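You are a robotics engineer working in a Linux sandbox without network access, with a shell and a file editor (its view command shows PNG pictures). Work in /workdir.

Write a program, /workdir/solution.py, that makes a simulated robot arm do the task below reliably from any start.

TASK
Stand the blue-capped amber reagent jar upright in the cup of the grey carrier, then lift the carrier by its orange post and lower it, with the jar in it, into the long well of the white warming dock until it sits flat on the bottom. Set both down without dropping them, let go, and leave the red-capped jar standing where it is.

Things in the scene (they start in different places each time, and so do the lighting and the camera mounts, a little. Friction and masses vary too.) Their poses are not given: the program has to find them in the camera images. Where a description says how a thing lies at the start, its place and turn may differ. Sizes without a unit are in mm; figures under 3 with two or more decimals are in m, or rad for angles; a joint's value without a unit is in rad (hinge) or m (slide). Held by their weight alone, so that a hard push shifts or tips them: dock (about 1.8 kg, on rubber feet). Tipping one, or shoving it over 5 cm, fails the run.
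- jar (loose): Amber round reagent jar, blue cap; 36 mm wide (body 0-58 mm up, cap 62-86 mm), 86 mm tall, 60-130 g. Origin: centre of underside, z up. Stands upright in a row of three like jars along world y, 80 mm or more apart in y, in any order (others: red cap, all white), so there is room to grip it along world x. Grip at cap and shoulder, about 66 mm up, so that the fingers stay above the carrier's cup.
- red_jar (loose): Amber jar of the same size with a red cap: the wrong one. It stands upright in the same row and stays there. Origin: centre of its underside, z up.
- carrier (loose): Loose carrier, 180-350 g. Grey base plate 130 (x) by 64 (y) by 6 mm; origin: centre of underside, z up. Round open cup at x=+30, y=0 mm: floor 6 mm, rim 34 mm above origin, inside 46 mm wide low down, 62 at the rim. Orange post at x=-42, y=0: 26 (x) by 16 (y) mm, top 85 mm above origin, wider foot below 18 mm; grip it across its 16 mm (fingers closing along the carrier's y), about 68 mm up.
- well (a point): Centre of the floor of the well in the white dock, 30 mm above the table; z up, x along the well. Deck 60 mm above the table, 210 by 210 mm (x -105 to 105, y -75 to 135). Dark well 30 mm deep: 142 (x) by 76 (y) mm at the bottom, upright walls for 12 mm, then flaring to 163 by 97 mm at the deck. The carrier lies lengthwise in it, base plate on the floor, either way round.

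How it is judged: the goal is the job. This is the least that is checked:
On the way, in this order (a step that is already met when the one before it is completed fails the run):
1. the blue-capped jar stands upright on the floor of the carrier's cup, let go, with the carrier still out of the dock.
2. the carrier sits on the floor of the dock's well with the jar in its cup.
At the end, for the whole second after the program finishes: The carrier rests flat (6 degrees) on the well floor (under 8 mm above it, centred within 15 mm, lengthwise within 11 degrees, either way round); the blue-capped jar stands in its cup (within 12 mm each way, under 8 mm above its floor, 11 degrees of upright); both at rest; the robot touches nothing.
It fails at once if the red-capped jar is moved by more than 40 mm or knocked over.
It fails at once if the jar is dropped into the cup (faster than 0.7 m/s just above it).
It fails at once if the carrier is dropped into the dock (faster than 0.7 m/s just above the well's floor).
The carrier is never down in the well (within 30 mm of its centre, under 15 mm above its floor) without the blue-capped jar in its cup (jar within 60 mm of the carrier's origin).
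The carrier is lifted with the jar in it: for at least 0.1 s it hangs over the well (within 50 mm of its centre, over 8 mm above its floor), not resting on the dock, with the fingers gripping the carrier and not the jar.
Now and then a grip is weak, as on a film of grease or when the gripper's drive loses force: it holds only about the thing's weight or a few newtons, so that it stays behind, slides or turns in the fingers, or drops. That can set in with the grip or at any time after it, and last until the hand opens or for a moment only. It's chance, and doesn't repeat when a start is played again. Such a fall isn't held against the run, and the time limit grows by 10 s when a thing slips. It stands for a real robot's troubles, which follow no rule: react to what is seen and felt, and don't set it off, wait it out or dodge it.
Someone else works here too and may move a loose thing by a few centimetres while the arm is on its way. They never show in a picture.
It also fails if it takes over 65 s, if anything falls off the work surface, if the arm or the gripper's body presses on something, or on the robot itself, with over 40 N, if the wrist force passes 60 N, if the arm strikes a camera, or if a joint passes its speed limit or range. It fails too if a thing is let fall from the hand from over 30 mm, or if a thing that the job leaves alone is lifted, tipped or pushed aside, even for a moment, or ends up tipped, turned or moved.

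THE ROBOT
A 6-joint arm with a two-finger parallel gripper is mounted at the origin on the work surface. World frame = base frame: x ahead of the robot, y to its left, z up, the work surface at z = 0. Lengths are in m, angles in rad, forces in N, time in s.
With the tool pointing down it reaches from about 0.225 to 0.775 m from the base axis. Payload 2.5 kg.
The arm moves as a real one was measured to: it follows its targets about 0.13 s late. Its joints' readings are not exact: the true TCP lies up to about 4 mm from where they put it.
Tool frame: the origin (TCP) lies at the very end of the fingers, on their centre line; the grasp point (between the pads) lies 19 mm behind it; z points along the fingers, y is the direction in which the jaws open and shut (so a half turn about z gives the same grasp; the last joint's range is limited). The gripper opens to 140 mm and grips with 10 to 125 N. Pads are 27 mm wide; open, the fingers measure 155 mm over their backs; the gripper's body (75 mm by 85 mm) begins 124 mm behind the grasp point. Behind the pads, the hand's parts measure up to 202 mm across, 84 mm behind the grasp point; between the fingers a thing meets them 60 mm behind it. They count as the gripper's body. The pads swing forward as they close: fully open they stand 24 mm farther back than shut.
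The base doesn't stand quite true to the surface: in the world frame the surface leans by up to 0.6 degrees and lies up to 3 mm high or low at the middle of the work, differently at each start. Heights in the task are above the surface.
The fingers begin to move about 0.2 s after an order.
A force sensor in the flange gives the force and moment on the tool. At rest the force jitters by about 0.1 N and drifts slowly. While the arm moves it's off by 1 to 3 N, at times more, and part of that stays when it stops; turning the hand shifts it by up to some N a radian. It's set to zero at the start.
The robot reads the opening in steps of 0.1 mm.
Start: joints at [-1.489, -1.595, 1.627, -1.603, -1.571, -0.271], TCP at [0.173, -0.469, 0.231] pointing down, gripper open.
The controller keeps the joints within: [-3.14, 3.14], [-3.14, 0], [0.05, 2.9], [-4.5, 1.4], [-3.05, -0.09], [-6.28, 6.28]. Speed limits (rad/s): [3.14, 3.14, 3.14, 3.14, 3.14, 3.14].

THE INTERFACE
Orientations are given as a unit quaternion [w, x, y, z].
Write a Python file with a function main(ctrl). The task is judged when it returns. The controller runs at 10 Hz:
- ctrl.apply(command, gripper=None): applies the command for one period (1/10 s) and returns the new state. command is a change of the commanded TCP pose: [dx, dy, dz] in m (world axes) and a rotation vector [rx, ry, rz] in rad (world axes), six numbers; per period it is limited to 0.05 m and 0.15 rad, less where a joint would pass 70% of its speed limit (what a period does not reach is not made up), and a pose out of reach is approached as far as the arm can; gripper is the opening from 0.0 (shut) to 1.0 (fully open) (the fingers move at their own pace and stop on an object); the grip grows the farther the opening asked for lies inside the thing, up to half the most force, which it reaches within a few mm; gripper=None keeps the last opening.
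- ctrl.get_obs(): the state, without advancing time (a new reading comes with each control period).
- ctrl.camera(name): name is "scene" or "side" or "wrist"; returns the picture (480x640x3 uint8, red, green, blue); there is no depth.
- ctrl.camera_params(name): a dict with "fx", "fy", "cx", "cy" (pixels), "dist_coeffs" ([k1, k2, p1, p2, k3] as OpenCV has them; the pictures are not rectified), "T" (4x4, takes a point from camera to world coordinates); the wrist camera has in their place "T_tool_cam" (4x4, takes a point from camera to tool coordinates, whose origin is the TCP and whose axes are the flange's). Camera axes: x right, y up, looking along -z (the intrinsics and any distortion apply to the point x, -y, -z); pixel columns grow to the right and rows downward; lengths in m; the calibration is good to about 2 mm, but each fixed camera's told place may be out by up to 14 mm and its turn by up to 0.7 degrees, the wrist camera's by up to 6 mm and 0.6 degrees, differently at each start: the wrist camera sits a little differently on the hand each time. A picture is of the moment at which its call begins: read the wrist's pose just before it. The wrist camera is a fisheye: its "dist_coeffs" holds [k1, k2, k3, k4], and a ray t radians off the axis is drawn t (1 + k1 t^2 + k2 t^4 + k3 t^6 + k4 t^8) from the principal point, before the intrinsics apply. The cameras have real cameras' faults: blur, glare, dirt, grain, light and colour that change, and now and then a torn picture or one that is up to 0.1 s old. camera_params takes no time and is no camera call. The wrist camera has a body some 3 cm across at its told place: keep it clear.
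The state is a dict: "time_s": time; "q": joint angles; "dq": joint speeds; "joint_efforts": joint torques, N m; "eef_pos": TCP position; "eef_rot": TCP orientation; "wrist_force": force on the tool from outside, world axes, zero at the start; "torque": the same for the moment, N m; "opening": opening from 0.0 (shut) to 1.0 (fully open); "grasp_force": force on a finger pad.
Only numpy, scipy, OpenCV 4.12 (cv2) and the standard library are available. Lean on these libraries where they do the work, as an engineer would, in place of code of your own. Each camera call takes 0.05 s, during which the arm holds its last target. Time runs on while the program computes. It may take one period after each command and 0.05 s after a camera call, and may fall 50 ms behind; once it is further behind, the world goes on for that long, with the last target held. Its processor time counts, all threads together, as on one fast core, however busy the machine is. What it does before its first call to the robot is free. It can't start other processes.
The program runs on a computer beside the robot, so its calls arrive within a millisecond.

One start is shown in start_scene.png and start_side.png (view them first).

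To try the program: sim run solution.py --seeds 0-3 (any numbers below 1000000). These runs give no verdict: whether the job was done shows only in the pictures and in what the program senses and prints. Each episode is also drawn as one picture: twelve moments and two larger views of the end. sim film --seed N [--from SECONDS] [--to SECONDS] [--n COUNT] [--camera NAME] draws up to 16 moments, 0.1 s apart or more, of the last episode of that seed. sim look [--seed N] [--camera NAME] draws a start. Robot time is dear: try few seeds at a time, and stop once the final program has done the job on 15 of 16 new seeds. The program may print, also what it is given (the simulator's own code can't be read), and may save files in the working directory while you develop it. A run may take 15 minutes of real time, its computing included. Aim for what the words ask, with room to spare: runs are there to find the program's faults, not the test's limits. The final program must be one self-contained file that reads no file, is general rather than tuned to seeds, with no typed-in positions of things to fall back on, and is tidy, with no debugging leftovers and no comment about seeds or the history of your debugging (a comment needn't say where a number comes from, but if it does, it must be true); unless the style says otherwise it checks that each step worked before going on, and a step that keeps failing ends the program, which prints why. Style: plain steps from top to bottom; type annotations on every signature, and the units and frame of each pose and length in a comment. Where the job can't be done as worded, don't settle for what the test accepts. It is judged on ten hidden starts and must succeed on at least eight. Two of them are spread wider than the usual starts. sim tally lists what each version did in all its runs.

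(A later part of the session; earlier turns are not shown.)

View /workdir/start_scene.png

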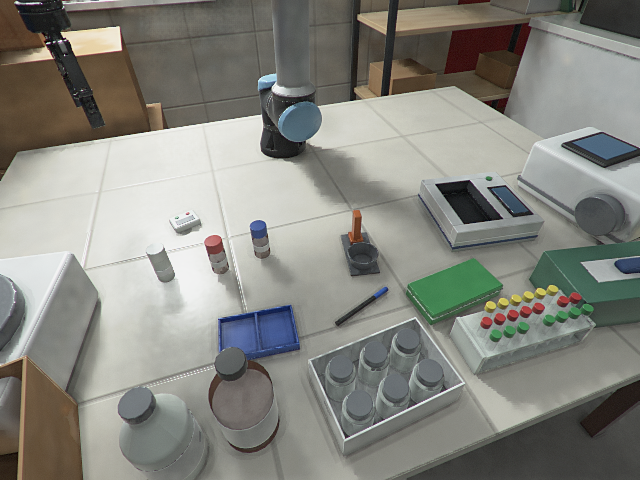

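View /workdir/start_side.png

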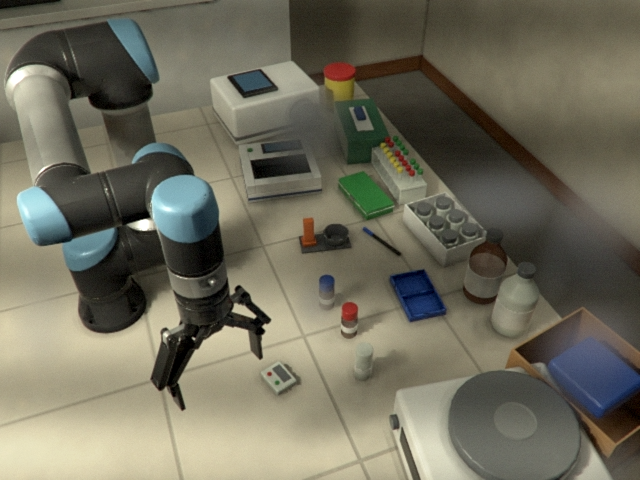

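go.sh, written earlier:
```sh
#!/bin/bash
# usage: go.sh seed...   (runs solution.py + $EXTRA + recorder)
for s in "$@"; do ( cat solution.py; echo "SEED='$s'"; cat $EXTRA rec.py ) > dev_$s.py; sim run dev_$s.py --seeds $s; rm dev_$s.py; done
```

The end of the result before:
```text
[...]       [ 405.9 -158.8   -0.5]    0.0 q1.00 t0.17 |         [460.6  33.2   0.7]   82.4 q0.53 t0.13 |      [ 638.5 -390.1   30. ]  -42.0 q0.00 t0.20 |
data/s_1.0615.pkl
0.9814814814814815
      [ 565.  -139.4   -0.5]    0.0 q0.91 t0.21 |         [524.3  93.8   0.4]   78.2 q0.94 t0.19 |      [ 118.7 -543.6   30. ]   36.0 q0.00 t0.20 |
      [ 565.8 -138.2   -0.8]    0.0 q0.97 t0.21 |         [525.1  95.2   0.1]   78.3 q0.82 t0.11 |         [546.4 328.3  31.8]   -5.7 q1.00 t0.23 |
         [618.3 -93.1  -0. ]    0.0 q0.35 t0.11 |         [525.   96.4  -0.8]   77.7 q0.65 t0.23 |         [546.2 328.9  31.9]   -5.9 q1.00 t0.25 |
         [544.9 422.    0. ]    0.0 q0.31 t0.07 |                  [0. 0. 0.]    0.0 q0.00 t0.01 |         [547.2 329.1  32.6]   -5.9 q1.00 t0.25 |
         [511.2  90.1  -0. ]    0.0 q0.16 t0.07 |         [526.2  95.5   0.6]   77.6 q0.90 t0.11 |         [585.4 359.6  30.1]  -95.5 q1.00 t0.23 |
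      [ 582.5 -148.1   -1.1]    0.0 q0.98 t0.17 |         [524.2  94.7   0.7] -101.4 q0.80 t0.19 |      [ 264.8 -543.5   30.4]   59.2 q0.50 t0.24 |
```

```bash
cd /workdir; ./go.sh 1 4 7; cat > show.py <<'E'
import sys,pickle,cv2,numpy as np
np.set_printoptions(precision=1,suppress=True,linewidth=200)
L,s,l=pickle.load(open(f'data/r_{sys.argv[1]}.pkl','rb'))
t0,t1=(float(sys.argv[2]),float(sys.argv[3])) if len(sys.argv)>3 else (0,999)
I=[]
for n,o,i in s:
    if t0<=o['time_s']<=t1:
        i=i[60:400,160:544,::-1].copy() if 'full' not in sys.argv else i[...,::-1].copy();cv2.putText(i,'%.1f'%o['time_s'],(5,20),0,.7,(0,0,255),2);I.append(i)
c=3 if 'full' in sys.argv else 5
while len(I)%c:I.append(I[0]*0)
if I:cv2.imwrite('z.png',np.vstack([np.hstack(I[k:k+c]) for k in range(0,len(I),c)]))
if 'log' in sys.argv:
    for c,g,o in l:
        if t0<=o['time_s']<=t1: print('%.2f'%o['time_s'],o['eef_pos']*1e3,'dz%.1f'%(c[2]*1e3),'w%.1f'%(o['opening']*140),'g%.1f'%o['grasp_force'],o['wrist_force'],o['torque']*100)
E
python3 show.py 4 9 99 log | cut -c1-100
```

View /workdir/z.png

```text
seed 1: ran (28.61 s, 0.61 s of it while the program computed)
  peaks (forces smoothed over 0.04 s; joint_speed as a share of its limit): {'wrist_N': 19.18, 'joint_speed': 0.66}
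  printed:
    cal 0.9811320754716981 [-0.0039 -0.0045 -0.0015]
       jar [ 405.5 -157.1   -0.6] 0.0 1.0
       car [458.7  22.5   0.4] 82.2 0.8
       well [435.9 -11.4  30.2] 90.4 0.45
       jar [ 405.  -154.8   -1. ] 0.0 1.0
       car [457.6  24.8   0.1] 82.5 0.94
       well [544.  397.4  30. ] 10.0 1.0
       jar [ 406.4 -159.1   -0.3] 0.0 1.0
       jar [ 406.6 -159.3   -0.4] 0.0 1.0
    True 0.033744
       jar [ 406.9 -159.6   -0.4] 0.0 1.0
       car [459.2  21.4  -0. ] 82.1 0.89
       car [459.3  21.4   0.7] 82.5 0.97
       car [460.1  21.3   0.5] 82.9 0.95
    False True [0.4633 0.0511 0.0526]
       car [459.3  21.7  -0.9] 82.3 0.94
       jar [463.3  51.    6.9] 0.0 1.0
    [0.4633 0.0514 0.0051]
       car [459.7  21.5  -1.8] 82.5 0.9
    True 0.01425
       car [459.1  21.3  -0.7] 82.1 0.94
       well [544.3 396.   30. ] 10.2 0.97
    False True [0.5027 0.3901 0.0792]
seed 1 drawn, picture: /workdir/pics/film_7_1.png
1 run
seed 4: ran (30.38 s, 0.78 s of it while the program computed)
  peaks (forces smoothed over 0.04 s; joint_speed as a share of its limit): {'wrist_N': 24.1, 'joint_speed': 0.55}
  printed:
    cal 1.0 [-0.0002 -0.0004  0.0038]
       jar [ 566.4 -290.3   -0.2] 0.0 0.97
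       car [503.4 -11.7  -0.8] 179.6 0.96
       well [  15.2 -500.5   30. ] 0.0 0.0
       jar [476.1 371.7  -0.2] 0.0 0.48
       car [503.4 -11.2  -0.6] -179.8 0.97
       well [468.  275.5  30.7] -12.9 0.99
       jar [ 565.1 -290.1    0.6] 0.0 0.84
       jar [ 565.1 -291.     1.4] 0.0 0.86
    True 0.033858
       jar [ 565.  -291.     0.7] 0.0 1.0
       car [504.3 -13.7  -0.5] 179.8 0.89
       car [506.3 -13.    0.5] -179.6 1.0
       car [505.9 -12.6   0.4] -179.2 1.0
    False True [ 0.4743 -0.0136  0.045 ]
       car [504.8 -13.6  -0.5] -180.0 0.99
       jar [472.9 -13.3   7.1] 0.0 1.0
    [ 0.4748 -0.0136  0.0055]
       car [498.3 -13.7  -0.3] -179.9 0.85
    True 0.014364000000000002
       car [504.7 -13.5   0.5] -179.9 1.0
       well [469.3 273.7  31.2] 167.1 0.9
    False True [0.5089 0.2661 0.0793]
seed 4 drawn, picture: /workdir/pics/film_8_4.png
1 run
seed 7: ran (30.47 s, 0.68 s of it while the program computed)
  peaks (forces smoothed over 0.04 s; joint_speed as a share of its limit): {'wrist_N': 11.44, 'joint_speed': 0.35}
  printed:
    cal 0.9607843137254902 [-0.0021 -0.0018 -0.0025]
       jar [ 539.6 -430.1   -1. ] 0.0 0.97
       car [440.8  52.3  -0.1] -72.9 0.84
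       well [  17.  -516.7   30. ] 0.0 0.0
       jar [472.3 359.2  -0.2] 0.0 0.45
       car [441.5  54.3  -0.2] -73.2 0.91
       well [467.5 264.5  31.2] -11.1 1.0
       jar [ 539.2 -431.9   -1.7] 0.0 0.89
       jar [ 539.1 -432.2   -2.3] 0.0 0.91
    True 0.03363
       jar [ 543.8 -430.    -1.6] 0.0 0.25
       car [443.2  54.5  -0.2] -73.1 0.91
       car [442.3  54.1  -0.2] -72.5 1.0
       car [442.3  53.5  -1.3] -72.3 1.0
    False True [0.452  0.0258 0.0563]
       car [443.2  54.1  -0.5] -72.9 0.85
       jar [451.8  26.1   7.7] 0.0 1.0
    [0.4521 0.0255 0.0055]
       car [443.7  53.4  -0.1] -72.9 0.91
    True 0.01425
       car [444.3  53.4  -0.7] -72.8 0.98
       well [469.  263.8  32.4] -11.1 0.93
    False True [0.4263 0.2726 0.0815]
seed 7 drawn, picture: /workdir/pics/film_9_7.png
1 run
9.00 [ 565.  -290.    47.4] dz3.7 w35.2 g20.2 [ 1.1  1.7 -1.5] [ 7.7 -1.5 -1.7]
9.10 [ 564.9 -290.1   50.4] dz7.5 w35.2 g19.2 [ 0.9  1.2 -0.3] [ 6.6 -1.4 -1.7]
9.20 [ 565.1 -290.1   56. ] dz3.8 w35.2 g19.2 [-0.2  1.9 -0.2] [ 4.5 -1.3 -1.8]
9.30 [ 565.1 -290.2   60.3] dz0.0 w35.2 g19.2 [ 0.2  0.9 -0.9] [ 2.2  0.1 -0.3]
9.40 [ 565.1 -290.1   61.6] dz0.0 w35.2 g19.2 [-0.1  1.4 -1. ] [ 3.3 -1.  -0.9]
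9.50 [ 565.  -290.1   61.9] dz0.0 w35.2 g19.2 [ 0.1  1.  -0.7] [ 4.7 -0.6 -0.4]
9.65 [ 564.9 -290.    62.6] dz6.2 w35.2 g19.2 [ 1.2  0.9 -1.2] [ 5.1 -2.6 -1.7]
9.75 [ 564.8 -289.9   68.1] dz17.0 w35.2 g19.2 [ 0.7  1.3 -1.7] [ 4.3 -2.1 -1.5]
9.85 [ 564.9 -290.    82.1] dz23.2 w35.2 g19.2 [-0.4  0.1 -1.8] [ 4.  -0.8 -0.4]
9.95 [ 565.2 -290.2  102.7] dz23.2 w35.2 g19.2 [-0.2 -0.3 -1.5] [ 2.6 -2.1 -0.2]
10.05 [ 565.4 -290.4  124.7] dz17.0 w35.2 g19.2 [-2.   1.4 -1.3] [ 3.1 -1.2 -2.5]
10.15 [ 565.5 -290.4  142.4] dz6.2 w35.2 g19.2 [-0.5  1.   0.7] [ 1.8 -1.5 -0.9]
10.25 [ 565.4 -290.1  151.6] dz0.0 w35.2 g19.2 [ 0.4  1.4 -0.4] [-1.3  0.4  0.4]
10.35 [ 565.3 -287.9  154.2] dz0.0 w35.2 g19.2 [ 0.1  0.9 -1.7] [-3.8 -0.4 -2.3]
10.45 [ 565.5 -282.5  154.7] dz0.0 w35.2 g19.2 [ 0.1  1.2 -1.1] [-1.9  1.9 -0.7]
10.55 [ 566.2 -273.3  154.8] dz0.0 w35.2 g19.2 [-0.2  0.6 -0.8] [-2.9 -2.1 -1.4]
10.65 [ 567.1 -260.5  154.9] dz0.0 w35.2 g19.2 [-0.3 -0.3 -1. ] [-2.3 -2.3 -0.8]
10.75 [ 568.2 -244.2  154.9] dz0.0 w35.2 g19.2 [ 0.2 -1.  -2.2] [-1.8  1.3  0.3]
10.85 [ 569.5 -225.2  155. ] dz0.0 w35.2 g19.2 [ 0.3  2.3 -1.1] [ 2.7 -0.1 -0.7]
10.95 [ 571.  -203.8  155. ] dz0.0 w35.2 g19.2 [ 2.2  2.  -0. ] [ 3.  -3.4 -1.7]
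11.05 [ 572.5 -180.9  155. ] dz0.0 w35.2 g19.2 [-0.6  4.4  0.4] [ 4.3 -1.5 -0.8]
11.15 [ 574.1 -157.   155. ] dz0.0 w35.2 g19.2 [ 1.6  2.6 -0.2] [ 9.4 -3.3 -0.7]
11.25 [ 575.7 -133.   154.9] dz0.0 w35.2 g19.2 [ 0.4  3.7 -1.5] [13.6 -2.9  0.6]
11.35 [ 577.2 -109.4  155. ] dz0.0 w35.2 g19.2 [-0.9  3.7 -2.1] [14.7 -2.5  1.8]
11.45 [578.7 -87.2 155. ] dz0.0 w35.2 g19.2 [ 2.6  5.6 -1.5] [16.4 -5.3 -0. ]
11.55 [580.  -66.8 155. ] dz0.0 w35.2 g19.2 [ 1.1  4.9 -1.5] [15.1 -3.7  1.1]
11.65 [581. -49. 155.] dz0.0 w35.2 g19.2 [ 2.5  5.2 -1.1] [19.9 -6.5  0.7]
11.75 [582.  -34.2 155. ] dz0.0 w35.2 g19.2 [ 2.6  5.6 -1.3] [20.4 -7.1  0.1]
11.85 [582.6 -23.1 155. ] dz0.0 w35.2 g19.2 [ 2.   3.6 -0. ] [22.6 -8.1  2.6]
11.95 [583.1 -15.7 155. ] dz0.0 w35.2 g19.2 [1.7 4.7 0.2] [24.8 -5.2  1.8]
12.05 [583.2 -12.2 155. ] dz0.0 w35.2 g19.2 [ 2.5  4.  -0.6] [20.3 -9.2  1.6]
12.15 [583.3 -11.2 154.9] dz0.0 w35.2 g19.2 [ 2.6  4.5 -0.9] [17.8 -9.3  1.3]
12.25 [583.3 -11.  154.9] dz0.0 w35.2 g19.2 [ 2.9  5.2 -1.4] [15.6 -8.9  2.5]
12.35 [583.3 -10.9 154.9] dz0.0 w35.2 g19.2 [ 2.9  4.9 -0.8] [16.3 -8.1  2.1]
12.50 [582.6 -11.  154.9] dz0.0 w35.2 g19.2 [ 3.2  4.5 -0.6] [ 15.8 -18.1   2.4]
12.60 [577.6 -11.2 154.9] dz0.0 w35.2 g19.2 [ 3.7  5.8 -0.8] [ 18.1 -26.1   3.3]
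12.70 [565.  -11.5 154.9] dz0.0 w35.2 g19.2 [ 3.8  5.4 -0.6] [ 16.4 -23.9   2.7]
12.80 [545.7 -12.  155.1] dz0.0 w35.2 g19.2 [ 3.3  4.1 -1.9] [ 13.2 -14.7   1.2]
12.90 [523.2 -12.6 155.3] dz0.0 w35.2 g19.2 [2.7 3.7 0.5] [13.6 -7.5  2.8]
13.00 [501.8 -13.1 155.4] dz0.0 w35.2 g19.2 [ 3.   5.6 -0.3] [18.2  2.9  4.4]
13.10 [485.7 -13.4 155.3] dz0.0 w35.2 g19.2 [ 1.5  5.2 -0.8] [15.1 10.1  3.1]
13.20 [477.5 -13.5 155.2] dz0.0 w35.2 g19.2 [ 2.4  5.8 -0.4] [18.   4.5  3.2]
13.30 [475.  -13.6 155.1] dz0.0 w35.2 g19.2 [ 3.   5.1 -0.1] [16.2 -7.1  1.9]
13.40 [474.4 -13.6 155. ] dz0.0 w35.2 g19.2 [ 3.   5.  -0.2] [14.2 -9.   3. ]
13.50 [474.3 -13.6 155. ] dz0.0 w35.2 g19.2 [ 2.9  5.1 -0.7] [16.1 -9.2  2.5]
13.65 [474.4 -13.6 154.2] dz-5.7 w35.2 g19.2 [2.7 5.6 0.1] [19.2 -8.8  2.9]
13.75 [474.5 -13.6 149.2] dz-15.0 w35.2 g19.2 [2.2 3.6 0.6] [14.6 -8.9  2. ]
13.85 [474.6 -13.7 137. ] dz-18.5 w35.2 g19.2 [2.5 4.2 0.5] [14.7 -7.6  3.7]
13.95 [474.5 -13.6 120.6] dz-15.0 w35.2 g19.2 [ 1.9  4.4 -1.1] [16.4 -6.2  2.3]
14.05 [474.2 -13.6 106.1] dz-5.7 w35.2 g19.2 [ 2.1  5.5 -1.3] [15.8 -5.8  3.4]
14.15 [474.  -13.5  98.1] dz0.0 w35.2 g19.2 [ 2.8  5.1 -1.1] [15.4 -8.1  1.8]
14.25 [474.1 -13.5  95.6] dz0.0 w35.2 g19.2 [ 2.8  5.1 -1.2] [19.2 -9.   2.7]
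14.35 [474.1 -13.6  95.1] dz0.0 w35.2 g19.2 [ 2.3  5.2 -0.6] [16.6 -7.9  1.3]
14.45 [474.2 -13.6  95. ] dz0.0 w35.2 g19.2 [ 2.4  5.1 -0.6] [16.5 -7.3  2.2]
14.60 [474.3 -13.6  94.6] dz-3.0 w35.2 g19.2 [2.5 4.6 0. ] [ 16.1 -10.    2.2]
14.70 [474.3 -13.6  92.5] dz-3.0 w35.2 g19.2 [ 1.8  5.  -0.5] [16.4 -6.7  3.3]
14.80 [474.3 -13.6  89.8] dz-3.0 w35.2 g19.2 [2.6 3.7 0.4] [13.9 -8.9  2.6]
14.90 [474.2 -13.6  86.8] dz-3.0 w35.2 g19.2 [ 2.7  4.8 -1. ] [15.6 -7.8  2.6]
15.00 [474.2 -13.5  83.7] dz-3.0 w35.2 g19.2 [ 2.2  4.1 -0.4] [14.5 -5.8  2.7]
15.10 [474.2 -13.6  80.8] dz-3.0 w35.2 g19.2 [ 2.4  4.1 -0.7] [12.8 -7.7  2.3]
15.20 [474.2 -13.6  77.8] dz-3.0 w35.2 g19.2 [ 2.7  4.3 -0.2] [15.8 -8.6  3.3]
15.30 [474.2 -13.6  74.8] dz-3.0 w35.2 g19.2 [ 2.9  5.2 -0.9] [15.3 -6.8  3.8]
15.40 [474.2 -13.6  71.8] dz-3.0 w35.2 g19.2 [1.9 4.2 0.2] [16.6 -5.2  3.7]
15.50 [474.2 -13.6  68.8] dz-3.0 w35.2 g19.2 [ 2.1  4.6 -0.6] [13.  -8.2  2.4]
15.60 [474.2 -13.6  65.8] dz-3.0 w35.2 g19.2 [2.3 5.1 0.4] [17.3 -7.8  4.2]
15.70 [474.2 -13.5  62.9] dz-2.0 w35.2 g19.2 [1.8 4.5 0.1] [15.4 -7.5  3.5]
15.80 [474.2 -13.6  60.8] dz0.0 w35.2 g19.2 [2.  5.  0.2] [17.  -8.2  4.5]
15.90 [474.2 -13.6  60. ] dz-1.0 w35.2 g19.2 [2.1 4.3 0.5] [16.  -7.9  2.4]
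16.00 [474.2 -13.5  59.2] dz-1.0 w35.2 g19.2 [ 2.   4.5 -0.5] [17.  -6.6  3.6]
16.10 [474.2 -13.6  58.2] dz-1.0 w35.2 g19.2 [ 1.9  4.5 -0.4] [14.8 -6.7  2.2]
16.20 [474.2 -13.6  57.3] dz-1.0 w35.2 g19.2 [ 1.1  4.7 -0.8] [14.9 -4.1  3.8]
16.30 [474.2 -13.6  56.3] dz-1.0 w35.2 g19.2 [ 1.3  3.7 -1. ] [12.5 -4.6  3.6]
16.40 [474.2 -13.5  55.3] dz-1.0 w35.2 g19.2 [1.8 4.2 0. ] [13.9 -5.4  0.8]
16.50 [474.2 -13.6  54.2] dz-1.0 w35.2 g19.2 [2.3 4.8 0.3] [15.9 -9.   2.9]
16.60 [474.2 -13.6  53.2] dz-1.0 w35.2 g19.2 [ 3.   4.6 -0.4] [16.3 -8.2  4.7]
16.70 [474.4 -13.6  52.4] dz-1.0 w35.2 g19.3 [2.7 4.7 2.9] [20.3 -1.4  2.9]
16.80 [474.4 -13.6  51.4] dz-1.0 w35.2 g19.2 [2.6 4.5 2.8] [19.2 -7.3  2.1]
16.90 [474.4 -13.6  50.5] dz-1.0 w35.2 g19.2 [1.7 4.3 2.7] [18.9 -4.8  2.5]
17.00 [474.5 -13.6  49.5] dz-1.0 w35.3 g19.2 [1.5 4.5 2.8] [18.  -5.5  1.5]
17.10 [474.4 -13.6  48.4] dz-1.0 w35.3 g19.2 [1.8 4.8 2.8] [20.1 -7.1  3. ]
17.20 [474.4 -13.6  47.4] dz-1.0 w35.3 g19.2 [2.  4.4 3.2] [16.8 -7.   1.6]
17.30 [474.4 -13.6  46.4] dz-1.0 w35.3 g19.2 [1.9 4.9 2.7] [17.  -6.9  2.6]
17.40 [474.4 -13.6  45.5] dz-1.0 w35.3 g19.2 [3.  4.6 2.9] [18.  -8.8  1.9]
17.50 [474.9 -13.8  45. ] dz-1.0 w34.3 g61.9 [-0.9  6.2 21. ] [ 66.3 140.8   2. ]
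17.60 [475.2 -13.9  45. ] dz2.0 w34.3 g62.2 [-1.   6.  21.3] [ 63.6 139.6   2.2]
17.70 [474.9 -13.8  45.2] dz0.0 w34.3 g60.9 [4.  5.1 3.7] [ 10.3 -38.2   2.4]
17.80 [474.6 -13.7  45.2] dz0.0 w34.3 g61.0 [3.4 4.8 2.3] [ 11.4 -28.2   3.1]
17.90 [474.3 -13.6  45.1] dz0.0 w56.7 g0.0 [2.6 5.2 0.3] [16.4 -9.3  2.7]
18.00 [474.3 -13.6  45. ] dz0.0 w60.0 g0.0 [2.6 5.1 0.5] [17.4 -7.7  3.8]
18.10 [474.1 -13.5  45.8] dz6.7 w60.0 g0.0 [ 2.9  4.4 -0.4] [15.1 -7.7  2.7]
18.20 [474.  -13.5  51.7] dz17.5 w60.0 g0.0 [ 2.4  3.6 -1.8] [13.7 -4.5  2.5]
18.30 [474.2 -13.6  65.9] dz21.6 w60.0 g0.0 [ 1.3  2.7 -3.6] [13.  -7.1  2.2]
18.40 [474.5 -13.7  84.9] dz17.5 w60.0 g0.0 [0.8 4.2 0.3] [14.9 -5.8  5.4]
18.50 [474.8 -13.8 102. ] dz6.7 w60.0 g0.0 [1.9 4.4 0.4] [13.3 -6.6  2.9]
18.60 [475.6 -13.6 111.5] dz0.0 w60.0 g0.0 [1.1 4.5 0.4] [13.2  3.7  1. ]
18.70 [481.6 -13.7 114.4] dz0.0 w60.0 g0.0 [-0.3  5.   0.3] [15.9 14.7  3.8]
18.80 [496.1 -13.7 115.3] dz-0.0 w60.0 g0.0 [ 0.8  3.8 -0.8] [16.   4.8  2.3]
18.90 [515.5 -13.9 115.4] dz0.0 w60.0 g0.0 [1.3 3.3 1. ] [14.2 -8.5  3. ]
19.00 [532.8 -14.  115.3] dz0.0 w60.0 g0.0 [2.9 4.6 1. ] [ 13.8 -21.9   3. ]
19.10 [542.3 -13.9 115. ] dz0.0 w60.0 g0.0 [ 3.3  4.5 -0.6] [ 13.6 -20.3   2.4]
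19.20 [545.3 -13.9 114.9] dz0.0 w60.0 g0.0 [ 2.2  4.6 -0.2] [15.3 -9.9  3.8]
19.30 [546.1 -13.8 115. ] dz0.0 w60.0 g0.0 [ 2.3  4.7 -0.4] [17.3 -6.8  2.1]
19.40 [546.2 -13.8 115. ] dz0.0 w60.0 g0.0 [1.8 4.8 0.1] [15.3 -5.1  3.7]
19.63 [546.5 -13.8 114.1] dz-7.5 w60.0 g0.0 [2.  4.5 1.5] [16.5 -6.4  4. ]
19.73 [546.6 -13.7 109. ] dz-7.5 w60.0 g0.0 [1.2 4.2 0.2] [15.6 -6.9  2.5]
19.83 [546.7 -13.6 102. ] dz-7.5 w60.0 g0.0 [2.1 4.4 1.4] [15.6 -6.8  2.2]
19.93 [547.1 -13.6  93.3] dz-18.0 w60.0 g0.0 [2.9 5.3 2. ] [17.8 -7.9  3.8]
20.03 [547.1 -13.6  78.6] dz-18.0 w60.0 g0.0 [3.2 4.8 1. ] [13.9 -7.   3.1]
20.13 [546.8 -13.6  62.5] dz-7.5 w60.0 g0.0 [ 2.6  5.4 -0.8] [16.8 -5.4  3.1]
20.23 [546.5 -13.5  52.8] dz0.0 w60.0 g0.0 [ 2.7  5.6 -0.1] [18.2 -8.1  4.3]
20.33 [546.6 -13.5  49.8] dz0.0 w60.0 g0.0 [2.8 4.6 0.4] [15.3 -9.6  1.9]
20.43 [546.7 -13.5  49.2] dz0.0 w60.0 g0.0 [3.  5.1 0.2] [ 16.2 -10.1   2. ]
20.53 [546.7 -13.5  49. ] dz0.0 w60.0 g0.0 [3.  5.  0.5] [18.  -9.3  2.4]
20.68 [546.7 -13.5  49. ] dz0.0 w60.0 g0.0 [2.7 4.9 0.6] [17.2 -9.   2.6]
20.78 [546.8 -13.5  49.1] dz0.0 w60.0 g0.0 [2.9 5.  0.5] [17.4 -9.7  2.9]
20.88 [546.7 -13.5  49. ] dz0.0 w37.6 g0.0 [2.9 5.1 0.5] [16.7 -9.7  3.6]
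20.98 [546.8 -13.6  49.1] dz0.0 w14.4 g61.9 [0.3 5.4 5.9] [52.4 80.7  2.7]
21.08 [546.9 -13.7  49.2] dz0.0 w14.4 g61.2 [2.3 4.7 2.2] [ 6.6 -8.7  5.2]
21.18 [546.9 -13.6  49.2] dz0.0 w14.4 g61.2 [2.5 4.7 2.4] [ 7.5 -9.8  6. ]
21.33 [546.7 -13.5  49.5] dz3.7 w14.4 g60.7 [ 1.9  5.2 -4.1] [ 14.9 -19.1   3.4]
21.43 [546.4 -13.4  52.2] dz7.5 w14.4 g60.7 [ 2.3  4.7 -4.2] [ 17.1 -22.5   2.9]
21.53 [546.5 -13.5  57.8] dz3.8 w14.4 g60.8 [ 1.2  4.9 -4.4] [ 16.9 -19.9   3.3]
21.63 [546.6 -13.5  62. ] dz0.0 w14.4 g60.8 [ 2.3  4.8 -3.8] [ 15.7 -22.9   3.8]
21.73 [546.6 -13.5  63.4] dz0.0 w14.4 g60.8 [ 2.5  4.8 -3.8] [ 15.4 -22.6   2.2]
21.83 [546.6 -13.4  63.6] dz0.0 w14.4 g60.8 [ 2.3  5.  -3.6] [ 16.2 -23.8   3.7]
21.98 [546.4 -13.4  64.4] dz6.1 w14.4 g60.8 [ 2.6  5.4 -4. ] [ 18.4 -23.9   3.8]
22.08 [546.2 -13.4  69.8] dz16.7 w14.4 g60.7 [ 1.7  4.6 -5.3] [ 13.9 -21.8   2. ]
22.18 [546.4 -13.4  83.5] dz22.7 w14.4 g60.7 [ 2.9  6.  -6.4] [ 16.1 -21.1   2.8]
22.28 [546.7 -13.5 103.6] dz22.7 w14.4 g60.8 [ 3.4  4.9 -6.5] [ 18.4 -23.3   4.2]
22.38 [547.  -13.6 125.1] dz16.7 w14.4 g60.8 [ 5.4  4.1 -4.4] [ 15.  -22.    1.3]
22.48 [547.1 -13.6 142.3] dz6.1 w14.4 g60.8 [ 2.3  5.8 -2.6] [ 14.3 -22.8   2.6]
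22.58 [546.9 -13.3 151.4] dz0.0 w14.4 g60.8 [ 2.9  3.7 -3.4] [  7.2 -22.    3.3]
22.68 [546.3 -10.7 154. ] dz0.0 w14.4 g60.8 [ 3.   3.  -4.3] [ -1.  -22.9   2.4]
22.78 [545.3  -3.9 154.5] dz0.0 w14.4 g60.8 [ 1.3  3.7 -3.5] [ -2.6 -24.1   4.6]
22.88 [543.8   7.6 154.6] dz0.0 w14.4 g60.8 [ 3.5  2.3 -2.9] [ -2.1 -27.2   2.2]
22.98 [541.7  23.7 154.7] dz0.0 w14.4 g60.8 [ 1.6  2.5 -4.3] [ -2.7 -20.7   4.4]
23.08 [539.1  43.7 154.7] dz0.0 w14.4 g60.8 [ 0.9  3.7 -3.8] [  3.1 -22.6   3.5]
23.18 [536.   66.8 154.7] dz0.0 w14.4 g60.8 [ 2.5  5.7 -4.5] [  6.9 -24.2   3.8]
23.28 [532.7  92.3 154.7] dz0.0 w14.4 g60.8 [ 3.4  4.9 -3.6] [  8.3 -24.8   3.9]
23.38 [529.1 119.  154.7] dz0.0 w14.4 g60.8 [ 2.2  3.5 -4.5] [ 10.9 -22.6   2.8]
23.48 [525.4 146.  154.7] dz0.0 w14.4 g60.8 [ 2.1  3.9 -4.3] [ 16.1 -23.    2.9]
23.58 [521.9 172.2 154.7] dz0.0 w14.4 g60.8 [ 2.8  5.  -5.4] [ 19.8 -20.    2.8]
23.68 [518.5 196.7 154.7] dz0.0 w14.4 g60.8 [ 2.6  4.6 -1.9] [ 22.8 -19.9   3. ]
23.78 [515.4 218.5 154.7] dz0.0 w14.4 g60.8 [ 3.6  4.  -3.4] [ 21.5 -21.3   2.3]
23.88 [512.8 236.8 154.7] dz0.0 w14.4 g60.8 [ 3.6  4.9 -2.5] [ 27.8 -20.5   3. ]
23.98 [510.9 250.7 154.7] dz0.0 w14.4 g60.8 [ 2.5  5.1 -4.3] [ 29.4 -19.7   3.1]
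24.08 [509.6 260.  154.7] dz0.0 w14.4 g60.8 [ 3.2  5.2 -2.7] [ 28.8 -19.9   2.5]
24.18 [508.9 264.4 154.6] dz0.0 w14.4 g60.8 [ 3.7  5.4 -3.7] [ 25.  -22.4   3.1]
24.28 [508.7 265.7 154.6] dz0.0 w14.4 g60.8 [ 3.1  4.6 -3.8] [ 15.8 -23.7   4.6]
24.38 [508.7 266.  154.6] dz0.0 w14.4 g60.8 [ 2.7  5.  -4. ] [ 14.2 -22.    3.7]
24.48 [508.7 266.  154.7] dz0.0 w14.4 g60.8 [ 2.9  4.7 -4.1] [ 12.2 -23.3   3.4]
24.63 [508.8 266.1 154.1] dz-5.1 w14.4 g60.8 [ 3.   4.9 -3.8] [ 13.1 -24.8   3.4]
24.73 [509.  266.1 149.7] dz-12.4 w14.4 g60.8 [ 3.9  5.1 -2.7] [ 14.6 -24.5   3.8]
24.83 [508.9 266.1 139.9] dz-12.4 w14.4 g60.8 [ 2.9  3.8 -3.3] [ 11.8 -21.8   2.8]
24.93 [508.6 266.  128.9] dz-5.1 w14.4 g60.8 [ 2.4  3.3 -4.1] [ 12.1 -21.3   5. ]
25.03 [508.5 265.9 122.2] dz0.0 w14.4 g60.8 [ 3.1  4.1 -5.1] [ 14.1 -24.    4.4]
25.13 [508.6 266.  120.2] dz0.0 w14.4 g60.8 [ 3.9  5.3 -4.2] [ 14.8 -26.5   3.9]
25.23 [508.7 266.  119.8] dz0.0 w14.4 g60.8 [ 3.4  5.1 -3.8] [ 13.9 -25.9   2. ]
25.33 [508.6 266.  119.7] dz0.0 w14.4 g60.8 [ 3.1  4.8 -3.9] [ 11.8 -23.8   3.9]
25.48 [508.7 266.  119.3] dz-3.0 w14.4 g60.8 [ 3.   4.6 -3.9] [ 14.3 -23.5   3.6]
25.58 [508.7 266.  117.2] dz-3.0 w14.4 g60.8 [ 3.2  5.3 -3.5] [ 14.  -23.6   5.2]
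25.68 [508.7 266.  114.4] dz-3.0 w14.4 g60.8 [ 3.7  5.3 -3.5] [ 14.3 -26.7   4.7]
25.78 [508.7 266.  111.5] dz-3.0 w14.4 g60.8 [ 2.6  4.7 -3.2] [ 14.5 -22.4   4.6]
25.88 [508.7 266.  108.5] dz-3.0 w14.4 g60.8 [ 3.2  4.7 -3.2] [ 14.4 -23.4   3.7]
25.98 [508.7 266.  105.5] dz-3.0 w14.4 g60.8 [ 2.8  5.4 -3.1] [ 14.4 -23.8   3.8]
26.08 [508.7 266.  102.5] dz-3.0 w14.4 g60.8 [ 3.3  5.  -3.3] [ 15.6 -24.8   4.4]
26.18 [508.7 266.   99.5] dz-3.0 w14.4 g60.8 [ 3.6  4.4 -3.8] [ 12.3 -26.1   2.6]
26.28 [508.7 266.   96.5] dz-3.0 w14.4 g60.8 [ 3.   4.9 -4.5] [ 12.3 -23.2   4. ]
26.38 [508.7 266.   93.5] dz-3.0 w14.4 g60.8 [ 1.5  4.9 -4.5] [ 12.7 -19.6   4.1]
26.48 [508.7 266.   90.6] dz-2.0 w14.4 g60.8 [ 1.6  4.8 -3.8] [ 13.2 -21.4   4. ]
26.58 [508.6 266.   88.5] dz0.0 w14.4 g60.8 [ 3.2  4.6 -3.6] [ 13.2 -24.    3.9]
26.68 [508.6 266.   87.7] dz-1.0 w14.4 g60.8 [ 2.6  5.2 -3.2] [ 15.7 -20.6   4.9]
26.78 [508.7 266.1  86.9] dz-1.0 w14.4 g60.8 [ 2.8  4.9 -3.6] [ 14.5 -21.6   5.4]
26.88 [508.7 266.   86. ] dz-1.0 w14.4 g60.8 [ 2.2  5.5 -3.1] [ 15.4 -22.4   4.3]
26.98 [508.6 266.   84.9] dz-1.0 w14.4 g60.8 [ 2.3  5.3 -3.2] [ 13.2 -21.4   5.8]
27.08 [508.7 266.   84. ] dz-1.0 w14.4 g60.8 [ 2.8  5.4 -3. ] [ 15.4 -23.9   3.7]
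27.18 [508.7 266.   83. ] dz-1.0 w14.4 g60.8 [ 3.1  5.5 -2.9] [ 13.9 -25.6   3.4]
27.28 [508.7 266.   81.9] dz-1.0 w14.4 g60.8 [ 2.8  5.1 -2.7] [ 14.3 -24.9   4. ]
27.38 [508.6 266.   81. ] dz-1.0 w14.4 g60.8 [ 3.3  5.3 -2.6] [ 15.2 -24.    3.9]
27.48 [508.6 266.   79.9] dz-1.0 w14.4 g60.8 [ 3.2  4.3 -3.2] [  9.3 -31.6   2.1]
27.58 [508.9 266.   79.3] dz-1.0 w14.4 g62.2 [0. 3. 9.] [-28.4  93.   12.5]
27.68 [509.1 266.1  79.3] dz1.3 w14.4 g62.6 [-0.7  2.5 11.7] [-33.6 124.4  12.7]
27.83 [509.  266.1  79.4] dz0.0 w14.4 g61.5 [3.2 3.9 2.1] [11.1 -3.3  9.2]
27.93 [509.  266.1  79.5] dz0.0 w14.4 g61.4 [3.4 4.2 1.7] [ 15.5 -15.4   7.9]
28.03 [508.9 266.1  79.4] dz0.0 w36.7 g0.0 [2.7 4.5 0.6] [14.7 -9.   3.4]
28.13 [508.9 266.1  79.3] dz0.0 w59.2 g0.0 [2.9 4.5 0.5] [15.9 -8.5  4.2]
28.23 [508.7 266.   80.3] dz8.7 w60.0 g0.0 [ 2.8  4.5 -0.6] [ 14.2 -10.1   2.9]
28.33 [508.6 266.   87.9] dz22.7 w60.0 g0.0 [ 2.8  3.1 -1.7] [16.2 -8.5  3.8]
28.43 [508.8 266.1 106.2] dz28.0 w60.0 g0.0 [ 4.   5.8 -0.7] [13.5 -7.2  4.6]
28.53 [509.3 266.2 131. ] dz22.7 w60.0 g0.0 [ 2.2  5.4 -1.2] [14.1 -8.6  2.4]
28.63 [509.6 266.3 153.2] dz8.7 w60.0 g0.0 [3.  5.8 1.9] [20.1 -9.8  4.3]
28.73 [509.4 266.2 165.5] dz0.0 w60.0 g0.0 [3.4 4.3 0.9] [15.8 -7.5  4.2]
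28.83 [509.1 266.2 169.1] dz0.0 w60.0 g0.0 [ 2.6  4.2 -0.1] [13.9 -7.4  3.2]
28.93 [509.  266.1 169.9] dz0.0 w60.0 g0.0 [ 2.3  4.7 -0.2] [14.6 -5.8  2.1]
29.03 [508.9 266.1 170. ] dz0.0 w60.0 g0.0 [ 2.6  5.1 -0.3] [15.  -6.2  5.4]
```

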